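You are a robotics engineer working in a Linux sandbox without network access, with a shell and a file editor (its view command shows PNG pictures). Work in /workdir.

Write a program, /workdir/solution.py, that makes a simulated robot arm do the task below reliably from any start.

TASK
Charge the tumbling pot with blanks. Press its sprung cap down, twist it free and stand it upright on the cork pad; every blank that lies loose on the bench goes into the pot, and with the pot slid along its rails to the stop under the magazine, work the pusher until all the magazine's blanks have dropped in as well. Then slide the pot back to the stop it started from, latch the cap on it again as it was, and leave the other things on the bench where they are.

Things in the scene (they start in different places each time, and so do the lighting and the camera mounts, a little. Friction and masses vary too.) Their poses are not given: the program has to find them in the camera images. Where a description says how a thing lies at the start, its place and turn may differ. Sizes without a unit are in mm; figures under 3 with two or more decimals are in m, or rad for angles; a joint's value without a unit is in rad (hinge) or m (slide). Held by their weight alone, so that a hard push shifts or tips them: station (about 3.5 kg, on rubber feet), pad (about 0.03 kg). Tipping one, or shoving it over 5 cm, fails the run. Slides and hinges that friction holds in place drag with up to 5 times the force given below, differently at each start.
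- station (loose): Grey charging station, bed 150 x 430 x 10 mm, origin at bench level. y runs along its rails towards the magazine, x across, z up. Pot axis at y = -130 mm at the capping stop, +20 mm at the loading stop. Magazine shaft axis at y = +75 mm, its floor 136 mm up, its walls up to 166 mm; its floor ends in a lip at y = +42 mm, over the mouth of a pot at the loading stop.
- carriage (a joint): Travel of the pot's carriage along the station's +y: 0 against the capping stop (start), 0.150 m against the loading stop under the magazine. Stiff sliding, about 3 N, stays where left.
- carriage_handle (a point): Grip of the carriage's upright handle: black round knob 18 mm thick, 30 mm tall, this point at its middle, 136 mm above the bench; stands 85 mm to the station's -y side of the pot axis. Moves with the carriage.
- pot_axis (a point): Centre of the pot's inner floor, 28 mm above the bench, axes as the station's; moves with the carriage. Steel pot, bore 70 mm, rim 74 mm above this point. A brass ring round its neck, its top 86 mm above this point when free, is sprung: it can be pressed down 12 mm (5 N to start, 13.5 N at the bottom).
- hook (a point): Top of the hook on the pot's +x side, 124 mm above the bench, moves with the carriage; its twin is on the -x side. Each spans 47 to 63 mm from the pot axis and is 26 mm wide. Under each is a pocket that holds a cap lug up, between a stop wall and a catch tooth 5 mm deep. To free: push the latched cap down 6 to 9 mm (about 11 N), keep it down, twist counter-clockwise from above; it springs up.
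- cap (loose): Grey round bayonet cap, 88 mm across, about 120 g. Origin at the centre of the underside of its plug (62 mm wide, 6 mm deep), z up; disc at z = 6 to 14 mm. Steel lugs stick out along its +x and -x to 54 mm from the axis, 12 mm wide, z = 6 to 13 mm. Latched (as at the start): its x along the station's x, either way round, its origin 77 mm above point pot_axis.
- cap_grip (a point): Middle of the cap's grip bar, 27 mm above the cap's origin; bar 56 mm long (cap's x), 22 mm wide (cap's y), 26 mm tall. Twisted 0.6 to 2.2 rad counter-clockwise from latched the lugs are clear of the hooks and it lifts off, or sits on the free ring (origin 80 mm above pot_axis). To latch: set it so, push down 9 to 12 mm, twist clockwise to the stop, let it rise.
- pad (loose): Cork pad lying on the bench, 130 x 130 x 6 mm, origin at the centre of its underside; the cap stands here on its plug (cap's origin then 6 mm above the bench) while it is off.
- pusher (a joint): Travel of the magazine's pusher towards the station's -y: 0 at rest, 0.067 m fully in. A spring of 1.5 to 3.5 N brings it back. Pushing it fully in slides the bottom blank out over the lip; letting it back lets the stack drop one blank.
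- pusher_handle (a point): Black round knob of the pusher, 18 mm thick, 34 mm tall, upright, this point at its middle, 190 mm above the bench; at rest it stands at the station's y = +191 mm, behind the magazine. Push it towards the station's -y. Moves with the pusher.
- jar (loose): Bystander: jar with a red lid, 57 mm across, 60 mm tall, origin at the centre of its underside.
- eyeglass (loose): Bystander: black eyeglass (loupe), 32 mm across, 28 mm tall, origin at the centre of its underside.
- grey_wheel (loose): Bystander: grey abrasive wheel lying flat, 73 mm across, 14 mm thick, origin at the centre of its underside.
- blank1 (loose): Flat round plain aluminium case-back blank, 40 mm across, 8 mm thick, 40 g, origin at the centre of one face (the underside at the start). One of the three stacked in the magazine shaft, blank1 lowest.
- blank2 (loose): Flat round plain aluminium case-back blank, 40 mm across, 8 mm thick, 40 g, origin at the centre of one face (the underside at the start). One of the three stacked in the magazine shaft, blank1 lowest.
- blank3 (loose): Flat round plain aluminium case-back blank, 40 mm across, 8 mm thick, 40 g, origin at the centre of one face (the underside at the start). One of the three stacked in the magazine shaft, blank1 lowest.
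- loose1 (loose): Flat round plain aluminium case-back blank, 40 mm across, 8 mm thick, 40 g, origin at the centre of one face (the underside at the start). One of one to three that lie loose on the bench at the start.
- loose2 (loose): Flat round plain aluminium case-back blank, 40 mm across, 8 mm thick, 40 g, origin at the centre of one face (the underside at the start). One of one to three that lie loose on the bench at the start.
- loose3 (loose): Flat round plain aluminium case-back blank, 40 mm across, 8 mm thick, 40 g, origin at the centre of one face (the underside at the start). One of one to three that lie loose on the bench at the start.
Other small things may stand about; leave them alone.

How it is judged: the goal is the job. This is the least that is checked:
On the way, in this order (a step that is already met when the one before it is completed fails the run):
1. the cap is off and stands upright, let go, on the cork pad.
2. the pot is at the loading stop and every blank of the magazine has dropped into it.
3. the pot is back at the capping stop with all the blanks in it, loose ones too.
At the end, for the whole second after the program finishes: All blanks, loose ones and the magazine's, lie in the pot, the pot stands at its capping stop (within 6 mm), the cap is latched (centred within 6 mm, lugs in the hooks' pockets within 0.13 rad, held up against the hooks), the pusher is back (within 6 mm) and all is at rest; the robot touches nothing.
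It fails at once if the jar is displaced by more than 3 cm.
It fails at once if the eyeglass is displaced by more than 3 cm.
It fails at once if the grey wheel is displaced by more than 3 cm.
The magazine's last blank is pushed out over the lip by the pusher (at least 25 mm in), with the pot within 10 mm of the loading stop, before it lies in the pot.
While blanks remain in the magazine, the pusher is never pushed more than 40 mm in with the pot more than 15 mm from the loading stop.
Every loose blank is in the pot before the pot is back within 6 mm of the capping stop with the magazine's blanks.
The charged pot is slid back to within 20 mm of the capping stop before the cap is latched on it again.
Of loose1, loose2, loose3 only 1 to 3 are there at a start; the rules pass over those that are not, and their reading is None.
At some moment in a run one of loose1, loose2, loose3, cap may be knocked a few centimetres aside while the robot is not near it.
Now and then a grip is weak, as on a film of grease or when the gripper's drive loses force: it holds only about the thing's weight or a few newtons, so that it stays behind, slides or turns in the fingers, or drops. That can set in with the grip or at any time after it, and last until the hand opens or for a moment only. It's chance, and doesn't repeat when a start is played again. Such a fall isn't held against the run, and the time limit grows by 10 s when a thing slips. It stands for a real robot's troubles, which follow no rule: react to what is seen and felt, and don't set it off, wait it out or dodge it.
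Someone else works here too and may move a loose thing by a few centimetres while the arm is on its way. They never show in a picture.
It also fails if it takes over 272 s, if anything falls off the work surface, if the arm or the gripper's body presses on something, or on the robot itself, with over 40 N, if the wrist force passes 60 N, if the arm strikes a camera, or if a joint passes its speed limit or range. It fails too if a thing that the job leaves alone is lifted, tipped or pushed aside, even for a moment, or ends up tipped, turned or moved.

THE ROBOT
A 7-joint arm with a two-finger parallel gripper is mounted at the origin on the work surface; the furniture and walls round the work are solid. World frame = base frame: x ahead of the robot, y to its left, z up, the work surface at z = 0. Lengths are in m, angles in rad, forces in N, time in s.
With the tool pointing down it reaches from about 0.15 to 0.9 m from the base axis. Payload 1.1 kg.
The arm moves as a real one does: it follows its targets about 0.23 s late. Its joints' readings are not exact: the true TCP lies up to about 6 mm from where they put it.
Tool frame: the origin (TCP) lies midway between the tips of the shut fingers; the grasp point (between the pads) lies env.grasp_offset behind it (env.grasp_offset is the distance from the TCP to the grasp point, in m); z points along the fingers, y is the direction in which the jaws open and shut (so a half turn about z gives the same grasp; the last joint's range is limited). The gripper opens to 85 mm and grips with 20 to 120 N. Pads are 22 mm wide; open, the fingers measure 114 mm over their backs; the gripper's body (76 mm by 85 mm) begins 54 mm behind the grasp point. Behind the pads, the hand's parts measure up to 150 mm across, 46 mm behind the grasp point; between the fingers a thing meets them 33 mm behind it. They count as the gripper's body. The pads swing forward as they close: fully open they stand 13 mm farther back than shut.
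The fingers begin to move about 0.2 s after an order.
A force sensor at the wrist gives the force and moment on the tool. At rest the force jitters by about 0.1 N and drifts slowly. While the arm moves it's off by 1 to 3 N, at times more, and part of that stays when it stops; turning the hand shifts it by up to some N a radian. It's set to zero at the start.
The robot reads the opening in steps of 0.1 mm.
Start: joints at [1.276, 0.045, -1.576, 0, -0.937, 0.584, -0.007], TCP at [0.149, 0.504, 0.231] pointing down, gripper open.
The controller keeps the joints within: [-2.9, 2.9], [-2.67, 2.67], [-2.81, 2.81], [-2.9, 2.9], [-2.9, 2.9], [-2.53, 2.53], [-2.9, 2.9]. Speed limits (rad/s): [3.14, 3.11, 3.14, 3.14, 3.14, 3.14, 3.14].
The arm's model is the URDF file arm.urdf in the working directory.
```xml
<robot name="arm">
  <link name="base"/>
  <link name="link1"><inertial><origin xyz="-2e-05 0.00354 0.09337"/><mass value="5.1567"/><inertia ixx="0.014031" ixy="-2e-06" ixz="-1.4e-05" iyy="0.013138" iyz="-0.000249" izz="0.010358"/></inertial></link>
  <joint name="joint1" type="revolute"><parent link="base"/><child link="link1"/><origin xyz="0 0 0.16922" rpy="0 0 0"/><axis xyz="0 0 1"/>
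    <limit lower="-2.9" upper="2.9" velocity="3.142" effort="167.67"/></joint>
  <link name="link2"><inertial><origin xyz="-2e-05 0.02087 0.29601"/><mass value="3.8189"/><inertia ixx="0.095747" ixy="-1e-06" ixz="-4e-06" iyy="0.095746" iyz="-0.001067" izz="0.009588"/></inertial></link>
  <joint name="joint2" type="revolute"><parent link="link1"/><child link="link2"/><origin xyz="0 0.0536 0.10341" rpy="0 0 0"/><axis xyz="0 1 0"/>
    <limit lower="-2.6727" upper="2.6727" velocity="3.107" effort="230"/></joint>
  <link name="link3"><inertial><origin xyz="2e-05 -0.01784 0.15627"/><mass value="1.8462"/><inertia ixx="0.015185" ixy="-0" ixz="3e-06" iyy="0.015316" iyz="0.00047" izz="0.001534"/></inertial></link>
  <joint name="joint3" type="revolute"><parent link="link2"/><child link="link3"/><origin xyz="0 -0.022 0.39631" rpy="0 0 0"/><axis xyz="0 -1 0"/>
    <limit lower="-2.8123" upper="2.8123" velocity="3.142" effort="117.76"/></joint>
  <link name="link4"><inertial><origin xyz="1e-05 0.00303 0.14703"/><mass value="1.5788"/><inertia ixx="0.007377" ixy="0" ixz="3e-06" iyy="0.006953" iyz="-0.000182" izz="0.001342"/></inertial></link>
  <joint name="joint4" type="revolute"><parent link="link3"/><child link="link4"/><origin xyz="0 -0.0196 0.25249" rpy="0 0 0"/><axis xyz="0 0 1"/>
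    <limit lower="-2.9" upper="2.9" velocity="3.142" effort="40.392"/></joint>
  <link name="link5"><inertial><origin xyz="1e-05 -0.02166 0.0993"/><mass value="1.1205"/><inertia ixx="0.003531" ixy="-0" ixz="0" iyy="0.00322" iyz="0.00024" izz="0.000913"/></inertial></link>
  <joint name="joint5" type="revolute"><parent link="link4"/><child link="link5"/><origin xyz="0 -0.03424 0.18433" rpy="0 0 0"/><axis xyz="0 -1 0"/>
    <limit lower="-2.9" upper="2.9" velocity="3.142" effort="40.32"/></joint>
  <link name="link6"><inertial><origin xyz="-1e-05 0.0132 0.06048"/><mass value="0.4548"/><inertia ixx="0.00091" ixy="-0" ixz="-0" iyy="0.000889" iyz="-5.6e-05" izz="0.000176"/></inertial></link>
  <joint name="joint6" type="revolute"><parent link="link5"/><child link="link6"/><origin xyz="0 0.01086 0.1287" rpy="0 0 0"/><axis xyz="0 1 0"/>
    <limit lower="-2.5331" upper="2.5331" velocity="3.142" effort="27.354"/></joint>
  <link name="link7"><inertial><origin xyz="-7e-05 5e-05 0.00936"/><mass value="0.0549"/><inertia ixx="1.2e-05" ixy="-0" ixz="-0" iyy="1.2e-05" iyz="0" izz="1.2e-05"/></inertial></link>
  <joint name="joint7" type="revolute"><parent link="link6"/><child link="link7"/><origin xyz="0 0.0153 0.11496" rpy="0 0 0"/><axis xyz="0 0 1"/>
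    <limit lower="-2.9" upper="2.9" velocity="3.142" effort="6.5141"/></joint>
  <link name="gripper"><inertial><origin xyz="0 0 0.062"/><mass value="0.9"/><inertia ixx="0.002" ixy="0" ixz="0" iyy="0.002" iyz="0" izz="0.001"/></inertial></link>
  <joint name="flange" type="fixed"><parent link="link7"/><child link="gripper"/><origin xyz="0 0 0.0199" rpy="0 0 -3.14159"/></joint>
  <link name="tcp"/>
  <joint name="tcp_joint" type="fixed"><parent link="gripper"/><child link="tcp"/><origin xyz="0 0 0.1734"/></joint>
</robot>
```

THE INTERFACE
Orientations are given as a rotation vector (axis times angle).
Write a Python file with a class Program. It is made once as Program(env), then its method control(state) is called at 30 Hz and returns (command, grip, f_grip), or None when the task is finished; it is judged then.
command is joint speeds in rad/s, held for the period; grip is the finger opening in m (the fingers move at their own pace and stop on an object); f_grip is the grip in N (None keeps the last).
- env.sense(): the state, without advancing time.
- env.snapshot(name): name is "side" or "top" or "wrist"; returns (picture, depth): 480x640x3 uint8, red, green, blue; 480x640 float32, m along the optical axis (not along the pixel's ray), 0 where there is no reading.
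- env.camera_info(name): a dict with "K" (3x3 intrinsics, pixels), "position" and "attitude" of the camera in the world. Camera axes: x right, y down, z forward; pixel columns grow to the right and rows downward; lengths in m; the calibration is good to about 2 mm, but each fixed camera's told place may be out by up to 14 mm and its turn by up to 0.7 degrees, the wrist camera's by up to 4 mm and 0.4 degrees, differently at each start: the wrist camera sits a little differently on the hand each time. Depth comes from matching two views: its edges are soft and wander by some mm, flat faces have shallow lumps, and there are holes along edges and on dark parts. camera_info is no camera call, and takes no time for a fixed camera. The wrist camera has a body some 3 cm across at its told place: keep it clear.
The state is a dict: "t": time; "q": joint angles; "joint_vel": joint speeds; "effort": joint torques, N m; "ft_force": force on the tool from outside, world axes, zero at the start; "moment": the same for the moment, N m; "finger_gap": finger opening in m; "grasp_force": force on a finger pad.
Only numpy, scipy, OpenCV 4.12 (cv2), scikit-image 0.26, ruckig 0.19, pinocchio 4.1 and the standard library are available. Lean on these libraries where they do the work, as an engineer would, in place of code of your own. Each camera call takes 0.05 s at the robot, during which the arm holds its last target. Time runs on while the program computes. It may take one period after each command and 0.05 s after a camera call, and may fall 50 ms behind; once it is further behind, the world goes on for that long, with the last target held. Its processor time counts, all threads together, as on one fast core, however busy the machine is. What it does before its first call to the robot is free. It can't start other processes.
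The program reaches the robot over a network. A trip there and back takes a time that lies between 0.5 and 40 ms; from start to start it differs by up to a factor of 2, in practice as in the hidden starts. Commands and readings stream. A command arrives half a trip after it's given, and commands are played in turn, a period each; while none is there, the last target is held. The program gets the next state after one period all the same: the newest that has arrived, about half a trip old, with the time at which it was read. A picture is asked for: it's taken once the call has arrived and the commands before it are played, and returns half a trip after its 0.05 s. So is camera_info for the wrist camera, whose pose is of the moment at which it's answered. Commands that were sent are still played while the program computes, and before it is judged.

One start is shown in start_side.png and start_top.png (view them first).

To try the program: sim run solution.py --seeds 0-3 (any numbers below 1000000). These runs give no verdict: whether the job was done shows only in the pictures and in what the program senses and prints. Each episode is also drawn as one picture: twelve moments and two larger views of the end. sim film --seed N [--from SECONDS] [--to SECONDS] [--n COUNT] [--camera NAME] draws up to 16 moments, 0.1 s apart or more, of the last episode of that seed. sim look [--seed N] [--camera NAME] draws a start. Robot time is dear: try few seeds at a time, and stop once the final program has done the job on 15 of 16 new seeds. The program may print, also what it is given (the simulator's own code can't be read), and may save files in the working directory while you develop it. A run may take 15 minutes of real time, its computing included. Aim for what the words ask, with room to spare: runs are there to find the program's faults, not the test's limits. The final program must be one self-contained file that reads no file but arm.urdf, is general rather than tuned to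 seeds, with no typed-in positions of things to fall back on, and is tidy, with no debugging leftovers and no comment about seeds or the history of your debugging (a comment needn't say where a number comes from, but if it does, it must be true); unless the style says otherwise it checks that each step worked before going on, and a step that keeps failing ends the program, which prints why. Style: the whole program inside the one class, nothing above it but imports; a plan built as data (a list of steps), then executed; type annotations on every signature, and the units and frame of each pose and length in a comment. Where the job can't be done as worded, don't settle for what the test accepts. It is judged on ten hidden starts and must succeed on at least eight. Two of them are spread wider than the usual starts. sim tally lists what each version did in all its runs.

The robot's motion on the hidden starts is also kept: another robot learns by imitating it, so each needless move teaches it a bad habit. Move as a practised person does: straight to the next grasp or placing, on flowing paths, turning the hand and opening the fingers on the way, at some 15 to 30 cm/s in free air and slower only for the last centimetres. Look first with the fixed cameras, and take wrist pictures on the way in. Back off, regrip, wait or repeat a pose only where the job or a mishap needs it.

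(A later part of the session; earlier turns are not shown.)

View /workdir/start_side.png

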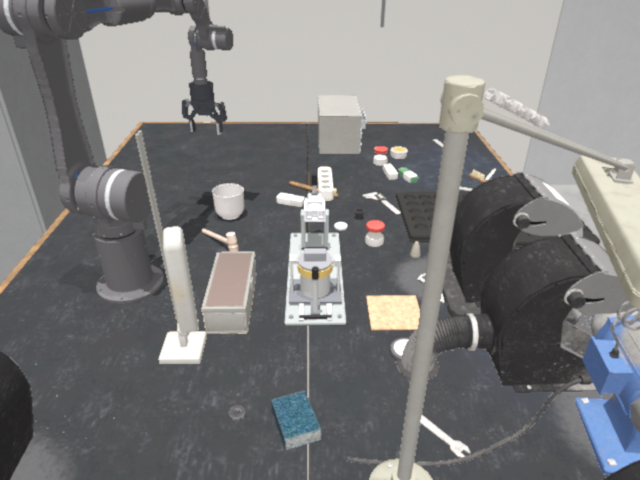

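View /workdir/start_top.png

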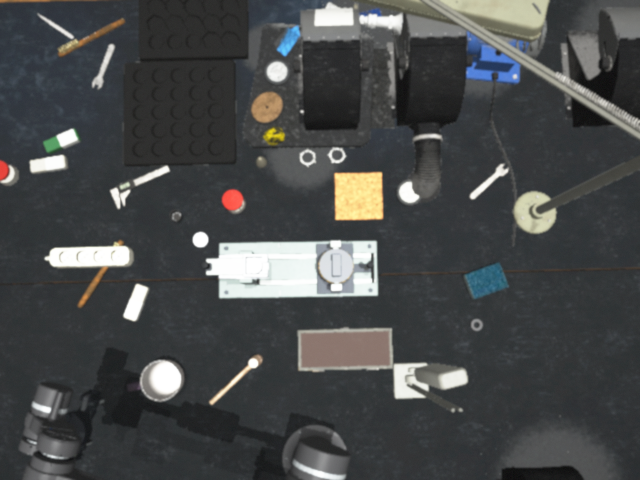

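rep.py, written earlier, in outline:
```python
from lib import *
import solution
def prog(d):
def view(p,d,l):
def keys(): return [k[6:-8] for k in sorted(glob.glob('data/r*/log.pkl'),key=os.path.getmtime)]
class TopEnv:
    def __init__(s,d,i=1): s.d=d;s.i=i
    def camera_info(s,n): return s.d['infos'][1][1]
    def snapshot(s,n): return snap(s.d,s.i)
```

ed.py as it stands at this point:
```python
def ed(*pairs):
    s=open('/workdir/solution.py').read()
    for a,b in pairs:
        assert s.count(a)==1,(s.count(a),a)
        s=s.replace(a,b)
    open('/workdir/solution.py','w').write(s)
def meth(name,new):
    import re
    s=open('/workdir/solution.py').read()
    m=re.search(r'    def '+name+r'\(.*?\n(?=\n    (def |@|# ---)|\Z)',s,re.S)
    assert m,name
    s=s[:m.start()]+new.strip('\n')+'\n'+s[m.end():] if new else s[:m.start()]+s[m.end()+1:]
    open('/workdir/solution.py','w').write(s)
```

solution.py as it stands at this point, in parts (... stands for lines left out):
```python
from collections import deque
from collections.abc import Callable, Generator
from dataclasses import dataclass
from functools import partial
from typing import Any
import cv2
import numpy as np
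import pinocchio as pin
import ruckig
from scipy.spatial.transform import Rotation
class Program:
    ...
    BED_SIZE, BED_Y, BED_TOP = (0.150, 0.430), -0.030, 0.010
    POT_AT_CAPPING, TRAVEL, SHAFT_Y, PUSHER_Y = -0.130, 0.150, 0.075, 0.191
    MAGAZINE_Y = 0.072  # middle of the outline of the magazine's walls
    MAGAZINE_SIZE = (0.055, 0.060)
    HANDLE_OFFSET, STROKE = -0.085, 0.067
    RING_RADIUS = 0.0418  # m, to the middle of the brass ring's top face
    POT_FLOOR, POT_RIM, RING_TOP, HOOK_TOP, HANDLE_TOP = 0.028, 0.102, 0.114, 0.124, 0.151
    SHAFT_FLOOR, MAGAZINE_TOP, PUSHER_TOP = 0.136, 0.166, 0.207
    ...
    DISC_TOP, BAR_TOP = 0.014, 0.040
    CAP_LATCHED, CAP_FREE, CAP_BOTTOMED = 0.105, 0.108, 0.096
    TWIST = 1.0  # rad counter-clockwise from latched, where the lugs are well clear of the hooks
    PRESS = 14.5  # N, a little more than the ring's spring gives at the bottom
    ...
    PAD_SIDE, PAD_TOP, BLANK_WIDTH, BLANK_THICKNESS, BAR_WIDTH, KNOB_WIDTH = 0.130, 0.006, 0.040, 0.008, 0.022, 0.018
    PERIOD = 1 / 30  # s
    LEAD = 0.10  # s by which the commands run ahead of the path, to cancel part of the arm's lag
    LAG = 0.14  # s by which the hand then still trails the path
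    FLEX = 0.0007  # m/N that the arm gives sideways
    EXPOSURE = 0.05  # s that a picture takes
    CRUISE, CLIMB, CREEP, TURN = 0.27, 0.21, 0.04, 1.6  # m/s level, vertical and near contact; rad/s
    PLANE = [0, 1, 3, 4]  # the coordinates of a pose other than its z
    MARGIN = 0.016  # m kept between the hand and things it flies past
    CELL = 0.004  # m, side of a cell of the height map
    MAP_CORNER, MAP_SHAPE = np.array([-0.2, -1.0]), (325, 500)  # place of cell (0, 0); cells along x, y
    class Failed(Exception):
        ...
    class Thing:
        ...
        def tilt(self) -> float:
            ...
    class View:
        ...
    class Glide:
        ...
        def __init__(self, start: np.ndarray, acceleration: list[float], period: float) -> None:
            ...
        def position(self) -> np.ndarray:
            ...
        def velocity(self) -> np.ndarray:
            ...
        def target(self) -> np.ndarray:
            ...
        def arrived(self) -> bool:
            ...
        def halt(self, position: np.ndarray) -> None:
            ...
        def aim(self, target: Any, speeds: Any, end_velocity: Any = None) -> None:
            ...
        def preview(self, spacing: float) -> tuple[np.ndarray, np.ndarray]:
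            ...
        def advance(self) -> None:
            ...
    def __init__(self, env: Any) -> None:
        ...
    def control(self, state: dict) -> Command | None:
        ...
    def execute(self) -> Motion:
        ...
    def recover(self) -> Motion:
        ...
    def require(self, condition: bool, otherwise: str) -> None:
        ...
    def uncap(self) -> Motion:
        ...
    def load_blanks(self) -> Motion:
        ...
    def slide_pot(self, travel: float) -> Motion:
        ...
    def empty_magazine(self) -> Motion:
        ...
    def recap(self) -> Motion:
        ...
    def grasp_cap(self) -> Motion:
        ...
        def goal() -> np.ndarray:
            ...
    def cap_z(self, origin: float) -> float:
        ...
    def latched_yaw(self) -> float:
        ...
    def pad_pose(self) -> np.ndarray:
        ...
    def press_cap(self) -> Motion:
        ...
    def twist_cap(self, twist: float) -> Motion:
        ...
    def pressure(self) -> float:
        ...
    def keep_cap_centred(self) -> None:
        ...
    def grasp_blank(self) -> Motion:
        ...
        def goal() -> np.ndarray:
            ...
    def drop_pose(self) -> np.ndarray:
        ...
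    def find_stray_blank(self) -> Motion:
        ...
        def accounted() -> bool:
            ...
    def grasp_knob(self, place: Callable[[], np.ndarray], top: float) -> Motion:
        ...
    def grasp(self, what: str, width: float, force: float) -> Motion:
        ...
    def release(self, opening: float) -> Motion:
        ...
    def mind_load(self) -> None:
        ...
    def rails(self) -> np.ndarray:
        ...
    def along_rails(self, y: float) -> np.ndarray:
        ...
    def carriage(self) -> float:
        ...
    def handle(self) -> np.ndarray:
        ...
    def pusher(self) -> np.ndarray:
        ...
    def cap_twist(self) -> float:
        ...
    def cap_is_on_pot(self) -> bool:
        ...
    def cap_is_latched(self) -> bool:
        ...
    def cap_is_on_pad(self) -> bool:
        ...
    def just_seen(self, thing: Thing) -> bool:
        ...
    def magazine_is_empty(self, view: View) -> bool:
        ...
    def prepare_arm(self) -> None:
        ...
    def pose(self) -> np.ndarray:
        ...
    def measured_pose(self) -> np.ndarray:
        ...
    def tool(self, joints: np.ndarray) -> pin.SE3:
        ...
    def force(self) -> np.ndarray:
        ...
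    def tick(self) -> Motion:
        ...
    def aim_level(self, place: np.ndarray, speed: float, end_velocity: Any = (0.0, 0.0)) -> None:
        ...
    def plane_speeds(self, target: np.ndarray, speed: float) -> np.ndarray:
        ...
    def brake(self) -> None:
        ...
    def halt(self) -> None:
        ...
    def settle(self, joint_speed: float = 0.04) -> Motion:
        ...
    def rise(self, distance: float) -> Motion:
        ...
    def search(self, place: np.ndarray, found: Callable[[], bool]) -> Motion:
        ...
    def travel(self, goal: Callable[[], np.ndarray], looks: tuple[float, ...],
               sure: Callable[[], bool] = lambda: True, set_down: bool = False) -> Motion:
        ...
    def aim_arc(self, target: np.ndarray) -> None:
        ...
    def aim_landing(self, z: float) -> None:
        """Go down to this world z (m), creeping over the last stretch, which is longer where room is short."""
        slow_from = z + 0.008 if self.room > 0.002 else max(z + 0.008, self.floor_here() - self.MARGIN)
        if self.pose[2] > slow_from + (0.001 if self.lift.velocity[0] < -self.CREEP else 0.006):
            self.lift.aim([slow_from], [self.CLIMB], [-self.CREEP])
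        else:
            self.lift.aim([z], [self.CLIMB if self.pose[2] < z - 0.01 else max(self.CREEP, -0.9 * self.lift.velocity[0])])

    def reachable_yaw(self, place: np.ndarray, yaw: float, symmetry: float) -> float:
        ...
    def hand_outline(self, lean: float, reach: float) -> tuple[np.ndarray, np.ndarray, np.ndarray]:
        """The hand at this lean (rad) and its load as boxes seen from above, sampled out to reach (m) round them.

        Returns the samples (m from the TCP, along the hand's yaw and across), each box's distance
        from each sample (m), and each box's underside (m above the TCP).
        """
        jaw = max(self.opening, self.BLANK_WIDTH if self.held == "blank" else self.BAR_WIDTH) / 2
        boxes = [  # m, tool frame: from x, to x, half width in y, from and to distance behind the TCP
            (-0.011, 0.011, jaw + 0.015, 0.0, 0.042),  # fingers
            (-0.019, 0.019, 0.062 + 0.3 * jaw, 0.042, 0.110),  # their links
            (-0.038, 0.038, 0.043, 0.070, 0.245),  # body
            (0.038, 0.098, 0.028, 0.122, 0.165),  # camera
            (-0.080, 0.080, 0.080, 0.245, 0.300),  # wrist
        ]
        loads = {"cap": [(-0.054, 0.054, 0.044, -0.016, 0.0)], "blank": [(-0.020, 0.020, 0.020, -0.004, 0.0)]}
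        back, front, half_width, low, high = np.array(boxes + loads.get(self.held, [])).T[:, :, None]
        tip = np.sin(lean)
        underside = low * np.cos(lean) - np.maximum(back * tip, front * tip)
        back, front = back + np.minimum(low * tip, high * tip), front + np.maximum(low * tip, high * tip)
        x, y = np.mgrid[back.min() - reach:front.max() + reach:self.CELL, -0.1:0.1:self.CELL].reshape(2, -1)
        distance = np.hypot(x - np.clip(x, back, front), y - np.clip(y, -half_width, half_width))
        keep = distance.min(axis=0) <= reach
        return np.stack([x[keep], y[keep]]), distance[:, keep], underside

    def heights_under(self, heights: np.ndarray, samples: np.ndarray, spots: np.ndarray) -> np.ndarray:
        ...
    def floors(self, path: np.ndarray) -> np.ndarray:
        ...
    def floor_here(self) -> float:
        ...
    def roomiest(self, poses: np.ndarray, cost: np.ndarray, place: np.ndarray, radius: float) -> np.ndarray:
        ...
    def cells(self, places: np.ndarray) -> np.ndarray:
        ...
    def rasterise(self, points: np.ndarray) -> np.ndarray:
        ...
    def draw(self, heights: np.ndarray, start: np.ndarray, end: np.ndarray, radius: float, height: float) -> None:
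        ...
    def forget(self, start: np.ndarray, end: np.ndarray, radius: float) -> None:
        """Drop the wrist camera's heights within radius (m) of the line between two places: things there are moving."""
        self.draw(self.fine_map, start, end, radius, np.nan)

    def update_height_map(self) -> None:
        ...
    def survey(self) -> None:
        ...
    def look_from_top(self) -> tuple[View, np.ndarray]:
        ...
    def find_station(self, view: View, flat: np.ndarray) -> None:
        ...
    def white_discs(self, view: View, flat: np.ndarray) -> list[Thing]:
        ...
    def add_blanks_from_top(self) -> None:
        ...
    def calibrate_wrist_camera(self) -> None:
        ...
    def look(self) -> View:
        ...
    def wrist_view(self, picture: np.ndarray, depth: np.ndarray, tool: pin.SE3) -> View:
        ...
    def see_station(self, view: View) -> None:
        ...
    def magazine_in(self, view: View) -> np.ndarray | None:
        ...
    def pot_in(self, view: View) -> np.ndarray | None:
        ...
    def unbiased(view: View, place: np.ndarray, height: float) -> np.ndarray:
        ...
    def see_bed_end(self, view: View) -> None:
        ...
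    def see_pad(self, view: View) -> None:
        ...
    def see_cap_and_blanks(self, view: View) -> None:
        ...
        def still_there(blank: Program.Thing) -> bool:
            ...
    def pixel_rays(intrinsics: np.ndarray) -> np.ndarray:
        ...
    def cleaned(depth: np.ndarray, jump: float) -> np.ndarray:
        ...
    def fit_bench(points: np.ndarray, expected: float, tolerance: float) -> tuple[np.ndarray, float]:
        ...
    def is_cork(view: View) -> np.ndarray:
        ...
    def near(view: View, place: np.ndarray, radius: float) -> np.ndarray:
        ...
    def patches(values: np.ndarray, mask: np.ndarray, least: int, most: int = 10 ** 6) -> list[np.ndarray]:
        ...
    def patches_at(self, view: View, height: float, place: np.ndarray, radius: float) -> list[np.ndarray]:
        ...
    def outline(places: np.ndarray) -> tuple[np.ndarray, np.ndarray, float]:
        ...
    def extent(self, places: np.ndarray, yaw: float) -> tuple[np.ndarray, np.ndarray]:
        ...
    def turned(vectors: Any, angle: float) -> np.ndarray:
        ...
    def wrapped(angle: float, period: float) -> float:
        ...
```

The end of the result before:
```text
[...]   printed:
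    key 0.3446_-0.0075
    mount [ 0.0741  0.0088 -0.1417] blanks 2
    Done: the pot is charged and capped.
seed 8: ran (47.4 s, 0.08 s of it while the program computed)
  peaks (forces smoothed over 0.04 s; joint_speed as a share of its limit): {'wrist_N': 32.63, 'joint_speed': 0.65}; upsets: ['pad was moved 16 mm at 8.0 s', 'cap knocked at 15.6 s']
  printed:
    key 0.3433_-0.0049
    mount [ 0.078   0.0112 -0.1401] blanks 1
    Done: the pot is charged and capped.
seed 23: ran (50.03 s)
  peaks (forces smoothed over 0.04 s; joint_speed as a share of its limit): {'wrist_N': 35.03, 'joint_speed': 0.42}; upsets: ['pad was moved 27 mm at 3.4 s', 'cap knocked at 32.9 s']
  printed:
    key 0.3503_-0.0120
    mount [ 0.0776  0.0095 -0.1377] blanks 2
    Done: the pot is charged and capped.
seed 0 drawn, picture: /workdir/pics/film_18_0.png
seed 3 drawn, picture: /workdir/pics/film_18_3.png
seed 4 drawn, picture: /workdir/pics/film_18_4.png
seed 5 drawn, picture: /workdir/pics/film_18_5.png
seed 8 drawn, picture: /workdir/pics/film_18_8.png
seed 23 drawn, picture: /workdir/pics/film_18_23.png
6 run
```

```bash
cd /workdir; cat >> rep.py <<'E'
def summary(ks):
  for k in ks:
    d=load(k);l=d['looks'][-1];T=l['things'];c,p_=T['cap'],T['pot'];r=np.array([-np.sin(l['yaw']),np.cos(l['yaw'])])
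    tw=(c['yaw']-l['yaw']+np.pi/2)%np.pi-np.pi/2
    gaps=[]
    for t,n in d['events']:
        if n=='press_cap':
            t2=[a for a,b in d['events'] if a>t][0];s=[x for x in d['log'] if x[0]['t']>=t2][0];gaps.append('%.1fs h%.1f'%(t2-t,(s[2][2]-s[4])*1e3))
    m0=[x['things']['mag']['place'] for x in d['looks'] if x['things']['mag']['seen']>0]
    print(k,'t %.1f'%l['t'],'off',((c['place']-p_['place'])*1e3).round(1),'top %.1f tilt %.3f twist %.3f car %.1f fill %.0f'%(c['top']*1e3,np.hypot(*c['normal']),tw,((p_['place']-T['mag']['place'])@r+.202)*1e3,l['fill']*1e3),'station moved',((m0[-1]-m0[0])*1e3).round(1),gaps)
def ends(ks,out='m2.png'):
  ims=[]
  for k in ks:
    d=load(k);top=snap(d,len(d['snapnames'])-1)[0][130:370,90:540,::-1];w=cv2.resize(snap(d,d['looks'][-1]['i'])[0][...,::-1],(320,240))[:,60:250]
    t=np.hstack([top,w]).copy();cv2.putText(t,k,(5,15),0,.5,(0,255,255));ims.append(t)
  while len(ims)%3: ims.append(ims[0]*0)
  cv2.imwrite(out,np.vstack([np.hstack(ims[i:i+3]) for i in range(0,len(ims),3)]))
E
python - 2>/dev/null <<'E'
from rep import *
ks=keys()[-6:];piles(ks);summary(ks);ends(ks)
d=load('0.3714');looks(d,15,27);trace(d,18,19.3,2);plot(d,out='m3.png')
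E
```

View /workdir/m.png

View /workdir/m2.png

View /workdir/m3.png

```text
0.3446_-0.0075 t 49.9 off [-0.4 -0.1] top 144.8 tilt 0.007 twist -0.020 car 0.6 fill 41 station moved [ 0.3 -2.2] ['0.6s h111.7', '0.8s h112.9']
0.3739_0.0044 t 57.6 off [-1.3  0.3] top 145.8 tilt 0.002 twist -0.020 car 2.1 fill 48 station moved [-1.4 -2.5] ['0.6s h111.9', '0.7s h113.0']
0.3676_-0.0063 t 55.2 off [-1.   0.7] top 144.8 tilt 0.006 twist -0.049 car 0.9 fill 41 station moved [ 0.8 -2.2] ['0.7s h111.1', '0.8s h113.0']
0.3714_-0.0146 t 59.1 off [1.3 0.4] top 145.4 tilt 0.005 twist -0.028 car 1.4 fill 41 station moved [ 0.5 -1.2] ['0.6s h111.9', '0.7s h114.9']
0.3433_-0.0049 t 45.8 off [-0.1  0.8] top 145.2 tilt 0.009 twist -0.026 car 0.6 fill 46 station moved [ 1.  -1.2] ['0.7s h111.6', '0.8s h114.0']
0.3503_-0.0120 t 48.5 off [-2.8 -0.6] top 144.7 tilt 0.002 twist -0.033 car 0.5 fill 41 station moved [-1.6  0.5] ['0.8s h111.0', '1.0s h114.9']
 15.9 #14 None [ 0.481 -0.148  0.137] fill 0.009 bench -0.0056 yaw 0.0194 car 0.0016 nb 2 cpu 0.040 pot[ 0.4822 -0.1483] pad[ 0.6706 -0.0364]
 16.6 #15 None [ 0.513 -0.231  0.168] fill 0.009 bench -0.0059 yaw 0.0194 car 0.0001 nb 2 cpu 0.028 pot[ 0.4823 -0.1481] pad[ 0.6706 -0.0364] b0[ 0.5727 -0.3905]h0.0080
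 17.1 #16 None [ 0.548 -0.34   0.119] fill 0.009 bench -0.0061 yaw 0.0194 car 0.0004 nb 2 cpu 0.037 b0[ 0.5732 -0.3917]h0.0081
 17.5 #17 None [ 0.57  -0.391  0.047] fill 0.009 bench -0.0060 yaw 0.0194 car 0.0004 nb 2 cpu 0.023 b0[ 0.5734 -0.391 ]h0.0081
 19.9 #18 None [ 0.561 -0.356  0.099] fill 0.009 bench -0.0064 yaw 0.0194 car 0.0000 nb 2 cpu 0.022 b0[ 0.5733 -0.3898]h0.0081
 20.6 #19 None [ 0.572 -0.387  0.047] fill 0.009 bench -0.0068 yaw 0.0194 car 0.0000 nb 2 cpu 0.033 b0[ 0.5729 -0.3899]h0.0080
 22.4 #20 blank [ 0.534 -0.279  0.149] fill 0.009 bench -0.0061 yaw 0.0194 car 0.0009 nb 1 cpu 0.030 pot[ 0.4823 -0.148 ] pad[ 0.6748 -0.0374]
 24.2 #21 None [ 0.481 -0.148  0.137] fill 0.017 bench -0.0056 yaw 0.0194 car 0.0016 nb 1 cpu 0.044 pot[ 0.4822 -0.1483] pad[ 0.6748 -0.0374]
 26.0 #22 None [0.51  0.232 0.219] fill 0.017 bench -0.0057 yaw 0.0194 car 0.0016 nb 1 cpu 0.028 pad[ 0.6714 -0.0356] b0[0.5188 0.3182]h0.0082
 26.6 #23 None [0.521 0.319 0.133] fill 0.017 bench -0.0064 yaw 0.0194 car 0.0016 nb 1 cpu 0.025 b0[0.5172 0.3175]h0.0080
 27.0 #24 None [0.519 0.318 0.051] fill 0.017 bench -0.0062 yaw 0.0194 car 0.0016 nb 1 cpu 0.026 b0[0.5167 0.3179]h0.0081
18.01 ref 573.4 -391.0 h6.4 -0.237 err 0.7 -1.9 6.9 -0.000 -0.003 F [ 0.1 -0.7 -0. ] M [-0.02  0.02 -0.01] gap 60.0 0
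18.07 ref 573.4 -391.0 h3.8 -0.237 err 1.0 -1.7 7.8 0.000 -0.004 F [-0.1 -0.4 -0.2] M [-0.02 -0.01 -0.  ] gap 60.0 0
18.14 ref 573.4 -391.0 h1.6 -0.237 err 0.8 -1.3 7.2 0.000 -0.003 F [ 0.5 -1.9 -0.2] M [-0.02 -0.01 -0.02] gap 60.0 0
18.21 ref 573.4 -391.0 h1.1 -0.237 err 0.5 -0.9 4.6 0.000 -0.002 F [ 0.9 -1.2 -0.1] M [-0.02  0.01 -0.01] gap 60.0 0
18.27 ref 573.4 -391.0 h1.1 -0.237 err 0.2 -0.5 2.1 0.000 -0.001 F [ 0.3 -0.4 -0.4] M [-0.   -0.01  0.  ] gap 60.0 0
18.34 ref 573.4 -391.0 h1.1 -0.237 err 0.0 -0.3 1.0 0.000 -0.000 F [ 0.5 -0.3 -0.2] M [-0.02 -0.01 -0.01] gap 60.0 0
18.41 ref 573.4 -391.0 h1.1 -0.237 err 0.2 -0.4 0.7 0.000 -0.000 F [ 0.3 -0.9 -0.2] M [-0.02 -0.01 -0.  ] gap 51.7 0
18.48 ref 573.4 -391.0 h1.1 -0.237 err 0.3 -0.4 0.7 0.000 -0.001 F [ 0.4 -0.8 -0.6] M [-0.01  0.01 -0.01] gap 41.8 0
18.54 ref 573.4 -391.0 h1.1 -0.237 err 0.6 -0.6 0.9 0.000 -0.001 F [-1.5 -0.1 12. ] M [0.2  0.33 0.01] gap 37.8 35
18.61 ref 573.4 -391.0 h2.1 -0.237 err 0.6 -0.6 -0.1 0.000 -0.001 F [-1.5 -0.4 12.5] M [ 0.15  0.35 -0.01] gap 37.8 35
18.68 ref 573.4 -391.0 h5.9 -0.237 err 0.6 -0.6 -3.9 0.000 -0.001 F [-1.3 -0.3 12.5] M [ 0.15  0.34 -0.01] gap 37.8 35
18.74 ref 573.4 -391.0 h13.6 -0.237 err 0.6 -0.5 -11.7 0.000 -0.002 F [ 0.6 -0.9  0.2] M [-0.01 -0.03 -0.  ] gap 37.8 37
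18.81 ref 573.3 -390.7 h25.0 -0.237 err 0.1 -0.3 -22.6 0.000 -0.000 F [ 0.6 -0.9 -2. ] M [-0.04 -0.06 -0.01] gap 39.7 3
18.88 ref 572.5 -388.8 h38.6 -0.237 err -1.3 -0.7 -31.3 -0.000 0.005 F [-0.7  0.4 -2.1] M [-0.03  0.04 -0.01] gap 39.7 0
18.94 ref 570.6 -383.7 h52.6 -0.237 err 0.1 -5.1 -34.5 -0.000 0.007 F [ 0.2 -0.1 -0.2] M [-0.    0.02  0.  ] gap 31.8 0
19.01 ref 567.7 -375.3 h66.6 -0.237 err 3.8 -12.6 -33.8 -0.001 0.003 F [-0.1 -1.1 -0.5] M [-0.05 -0.02 -0.  ] gap 21.2 0
19.07 ref 565.0 -365.1 h80.2 -0.237 err 6.6 -19.4 -31.3 -0.001 -0.002 F [ 0.6 -1.3 -0.4] M [-0.03  0.02  0.  ] gap 10.5 0
19.14 ref 564.0 -354.6 h91.8 -0.237 err 7.8 -24.2 -26.3 -0.001 -0.008 F [ 1.1 -1.4 -2.2] M [-0.04 -0.01 -0.  ] gap 0.7 0
19.21 ref 563.6 -345.5 h99.8 -0.237 err 6.8 -24.4 -19.6 -0.001 -0.010 F [ 1.2 -0.9  0. ] M [-0.02  0.01  0.  ] gap 3.6 0
19.27 ref 563.3 -339.4 h103.9 -0.237 err 6.2 -20.7 -11.6 -0.001 -0.011 F [-0.6 -1.1  1. ] M [ 0.02  0.01 -0.01] gap 13.4 0
```

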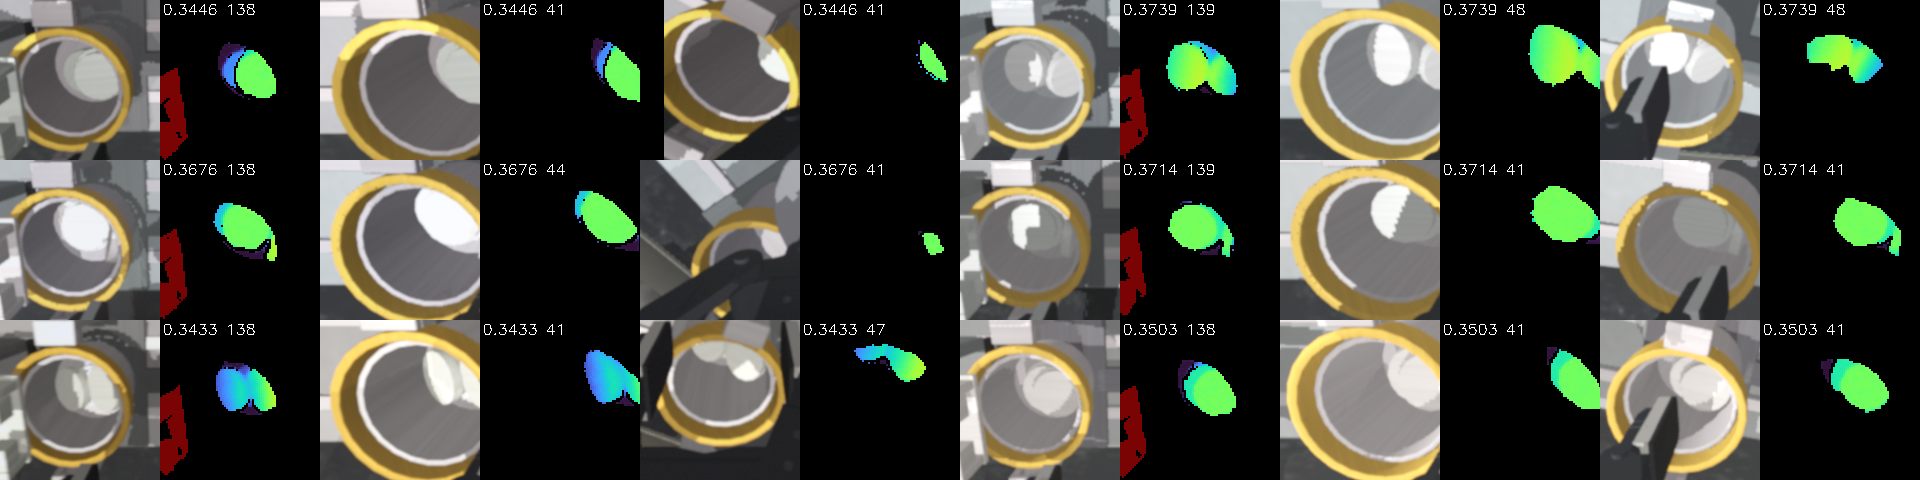

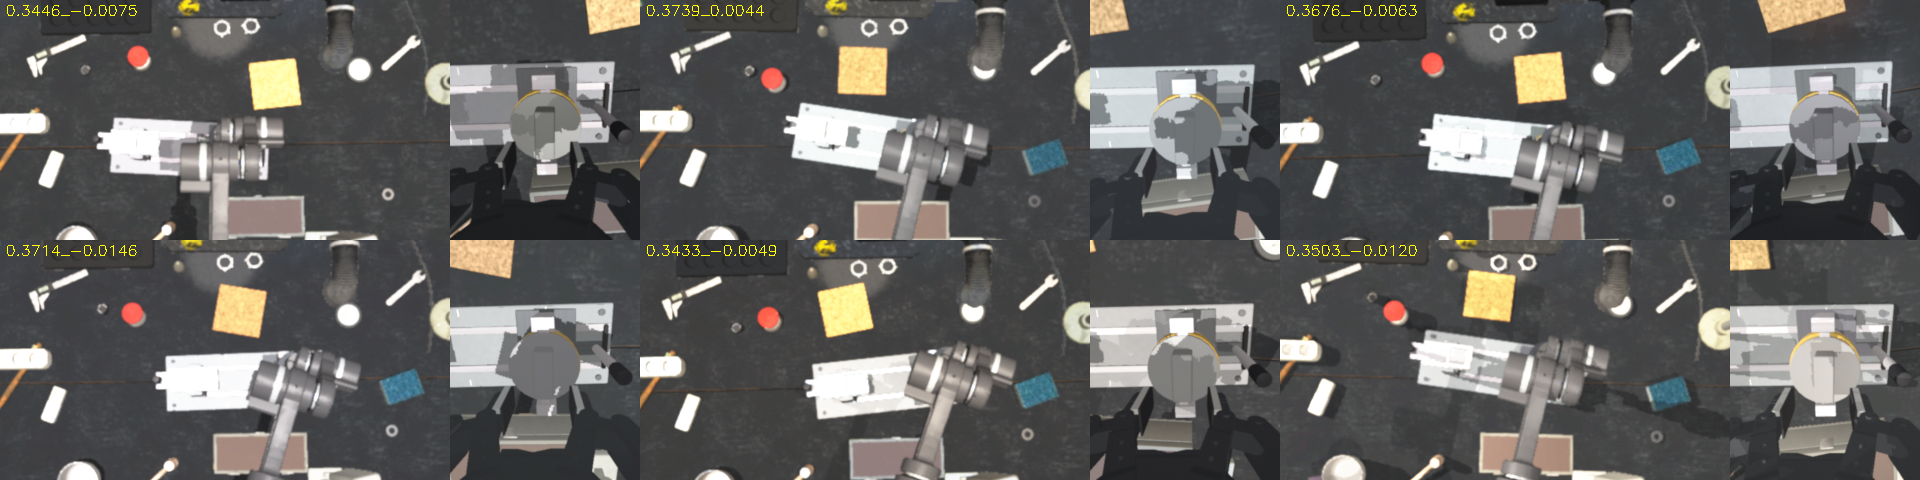

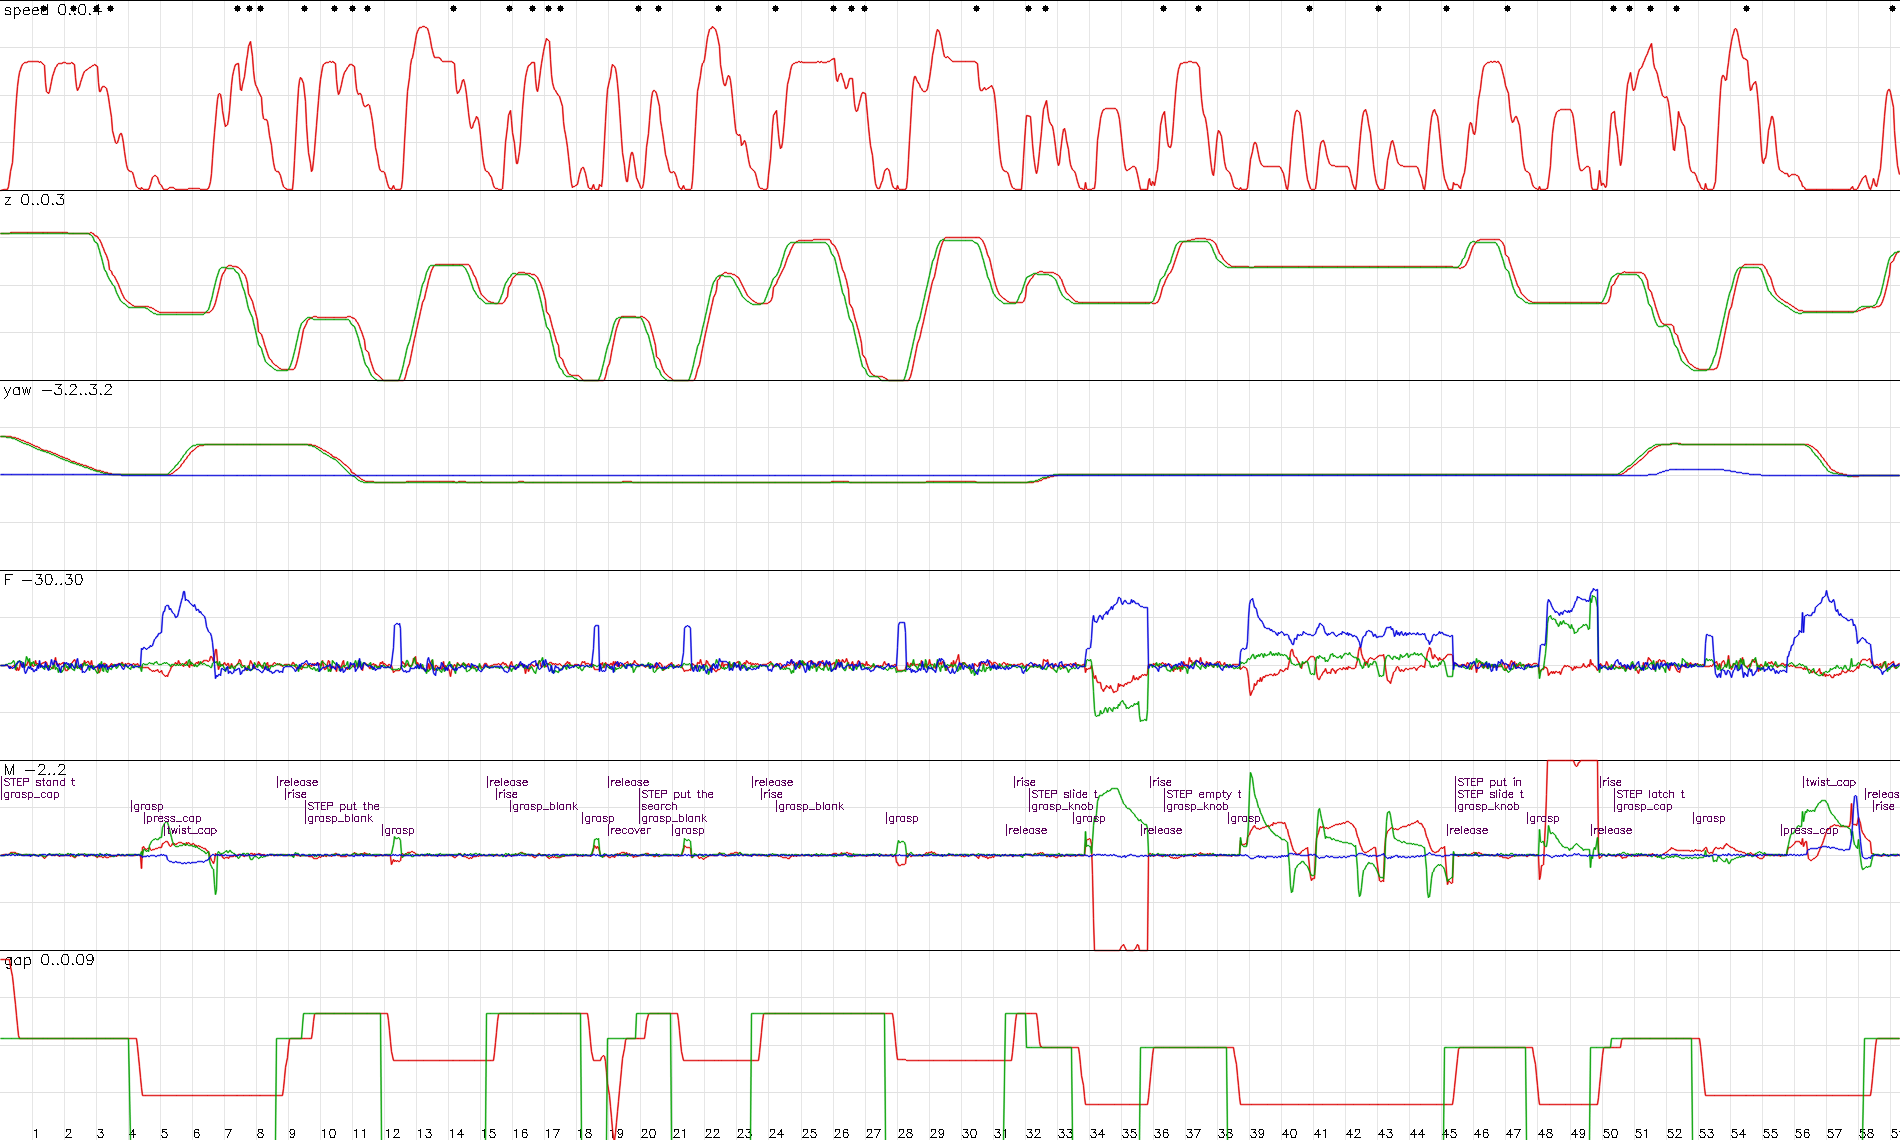

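```bash
cd /workdir; cat > e5.py <<'E'
from ed import *
ed(("""        loads = {"cap": [(-0.054, 0.054, 0.044, -0.016, 0.0)], "blank": [(-0.020, 0.020, 0.020, -0.004, 0.0)]}
""","""        loads = {"cap": [(-x, x, y, -0.016, 0.0) for x, y in ((0.054, 0.008), (0.040, 0.026), (0.026, 0.040))],
                 "blank": [(-0.020, 0.020, 0.020, -0.004, 0.0)]}
"""),
("""        self.draw(self.fine_map, start, end, radius, np.nan)
""","""        self.draw(self.fine_map, start, end, radius, np.nan)
        self.update_height_map()
"""),
("""        if self.pose[2] > slow_from + (0.001""","""        if self.lift.input.target_velocity[0] < 0 and abs(self.lift.target[0] - slow_from) < 0.003:
            slow_from = self.lift.target[0]  # a small correction while braking would only jolt the hand
        if self.pose[2] > slow_from + (0.001"""),
)
E
python e5.py
cat > hook2.py <<'E'
    def hook(s): s.carry=None; s.drops={'cap':0,'blank':0}; s.until=-1; s.rng=None; s.armed=True
    def tick(s):
        for c in super().tick():
            if s.rng is None: s.rng=np.random.default_rng(int(abs(s.mount[0])*1e7)+SALT)
            if s.held in('cap','blank'):
                if s.carry is None:
                    goal=s.pad.place if s.held=='cap' and s.blanks and s.fill<.004 else s.pot.place
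                    s.carry=(s.pose[:2],np.linalg.norm(goal-s.pose[:2])*s.rng.uniform(.2,.95))
                    s.go=s.armed and s.held in WHAT and s.drops[s.held]<3 and s.carry[1]>.02; s.armed=not s.go
                if s.go and np.linalg.norm(s.pose[:2]-s.carry[0])>s.carry[1]*.7:
                    s.go=False; s.until=s.state['t']+.14; s.drops[s.held]+=1; s.gap=s.state['finger_gap']+.012; print('inject',s.held,round(s.state['t'],1),s.pose.round(3))
            else: s.carry=None
            yield (c[0],s.gap,c[2]) if s.state['t']<s.until else c
E
cat > inj.sh <<'E'
#!/bin/bash
cd /workdir; cat solution.py devtail.py hook2.py > dev.py; echo "WHAT='$2'.split(); SALT=${3:-0}" >> dev.py; sim run dev.py --seeds $1 | tee -a runs.txt
E
chmod +x inj.sh; ./inj.sh 19,22,24,25 "cap blank"
```

```text
seed 19: ran (49.59 s, 0.07 s of it while the program computed)
  peaks (forces smoothed over 0.04 s; joint_speed as a share of its limit): {'wrist_N': 51.47, 'joint_speed': 0.56}; upsets: ['cap knocked at 16.4 s']
  printed:
    key 0.3536_-0.0121
    mount [ 0.0782  0.0118 -0.1415] blanks 3
    inject cap 7.8 [ 0.609 -0.101  0.149  0.856  0.   ]
    At 8.3 s, trying to stand the cap on the pad: the cap has slipped from the fingers.
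    inject blank 18.9 [ 0.554 -0.275  0.127  0.689 -0.   ]
    At 19.4 s, trying to put the loose blanks into the pot: the blank has slipped from the fingers.
    At 36.9 s, trying to put the loose blanks into the pot: the hand has met something on the way down.
    At 38.5 s, trying to put the loose blanks into the pot: the hand has met something on the way down.
    At 40.1 s, trying to put the loose blanks into the pot: the hand has met something on the way down.
    At 41.7 s, trying to put the loose blanks into the pot: the hand has met something on the way down.
    At 43.3 s, trying to put the loose blanks into the pot: the hand has met something on the way down.
    At 45.0 s, trying to put the loose blanks into the pot: the hand has met something on the way down.
    At 46.6 s, trying to put the loose blanks into the pot: the hand has met something on the way down.
    At 48.2 s, trying to put the loose blanks into the pot: the hand has met something on the way down.
    Stopped: could not put the loose blanks into the pot in 9 tries.
seed 22: stopped at 72.68 s: the force at the wrist passed 60 N (72.68 s, 0.08 s of it while the program computed)
  peaks (forces smoothed over 0.04 s; joint_speed as a share of its limit): {'wrist_N': 62.47, 'joint_speed': 0.48}
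  printed:
    key 0.3652_-0.0184
    mount [ 0.0786  0.0093 -0.1421] blanks 3
    inject cap 7.7 [ 0.553 -0.178  0.151  1.045 -0.   ]
    At 8.2 s, trying to stand the cap on the pad: the cap has slipped from the fingers.
    inject blank 18.2 [ 0.562 -0.284  0.121  0.566  0.   ]
    At 18.8 s, trying to put the loose blanks into the pot: the blank has slipped from the fingers.
    inject blank 29.5 [0.526 0.14  0.2   0.566 0.   ]
    At 30.0 s, trying to put the loose blanks into the pot: the blank has slipped from the fingers.
    inject blank 41.9 [ 0.551  0.219  0.191  1.195 -0.   ]
    At 42.4 s, trying to put the loose blanks into the pot: the blank has slipped from the fingers.
    inject cap 71.9 [ 0.548 -0.182  0.152  0.986 -0.   ]
    At 72.4 s, trying to latch the cap on the pot: the cap has slipped from the fingers.
seed 24: ran (72.01 s, 0.07 s of it while the program computed)
  peaks (forces smoothed over 0.04 s; joint_speed as a share of its limit): {'wrist_N': 31.8, 'joint_speed': 0.53}; upsets: ['pad was moved 35 mm at 7.3 s', 'loose2 knocked at 29.8 s']
  printed:
    key 0.3629_-0.0017
    mount [ 0.0743  0.0128 -0.1427] blanks 3
    inject cap 7.6 [ 0.595 -0.102  0.146  0.996  0.   ]
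    At 8.2 s, trying to stand the cap on the pad: the cap has slipped from the fingers.
    inject blank 19.4 [ 0.524  0.132  0.215  1.066 -0.   ]
    At 20.0 s, trying to put the loose blanks into the pot: the blank has slipped from the fingers.
    At 23.5 s, trying to put the loose blanks into the pot: the blank has slipped from the fingers.
    inject blank 26.9 [ 0.611 -0.02   0.131  1.066  0.   ]
    At 27.5 s, trying to put the loose blanks into the pot: the blank has slipped from the fingers.
    At 35.5 s, trying to put the loose blanks into the pot: a dropped blank is nowhere to be seen.
    At 42.5 s, trying to put the loose blanks into the pot: a dropped blank is nowhere to be seen.
    At 49.5 s, trying to put the loose blanks into the pot: a dropped blank is nowhere to be seen.
    At 56.6 s, trying to put the loose blanks into the pot: a dropped blank is nowhere to be seen.
    At 63.6 s, trying to put the loose blanks into the pot: a dropped blank is nowhere to be seen.
    At 70.7 s, trying to put the loose blanks into the pot: a dropped blank is nowhere to be seen.
    Stopped: could not put the loose blanks into the pot in 9 tries.
seed 25: ran (75.78 s, 0.07 s of it while the program computed)
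  peaks (forces smoothed over 0.04 s; joint_speed as a share of its limit): {'wrist_N': 21.58, 'joint_speed': 0.53}
  printed:
    key 0.3476_0.0049
    mount [ 0.0784  0.0121 -0.1395] blanks 2
    inject cap 7.3 [ 0.541 -0.103  0.152  0.953  0.   ]
    At 7.8 s, trying to stand the cap on the pad: the cap has slipped from the fingers.
    inject blank 16.9 [ 0.537  0.033  0.18   1.297 -0.   ]
    At 17.4 s, trying to put the loose blanks into the pot: the blank has slipped from the fingers.
    At 25.1 s, trying to put the loose blanks into the pot: a dropped blank is nowhere to be seen.
    At 32.2 s, trying to put the loose blanks into the pot: a dropped blank is nowhere to be seen.
    At 39.2 s, trying to put the loose blanks into the pot: a dropped blank is nowhere to be seen.
    At 46.3 s, trying to put the loose blanks into the pot: a dropped blank is nowhere to be seen.
    At 53.3 s, trying to put the loose blanks into the pot: a dropped blank is nowhere to be seen.
    At 60.4 s, trying to put the loose blanks into the pot: a dropped blank is nowhere to be seen.
    At 67.4 s, trying to put the loose blanks into the pot: a dropped blank is nowhere to be seen.
    At 74.4 s, trying to put the loose blanks into the pot: a dropped blank is nowhere to be seen.
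    Stopped: could not put the loose blanks into the pot in 9 tries.
seed 19 drawn, picture: /workdir/pics/film_22_19.png
seed 22 drawn, picture: /workdir/pics/film_22_22.png
seed 24 drawn, picture: /workdir/pics/film_22_24.png
seed 25 drawn, picture: /workdir/pics/film_22_25.png
4 run
```

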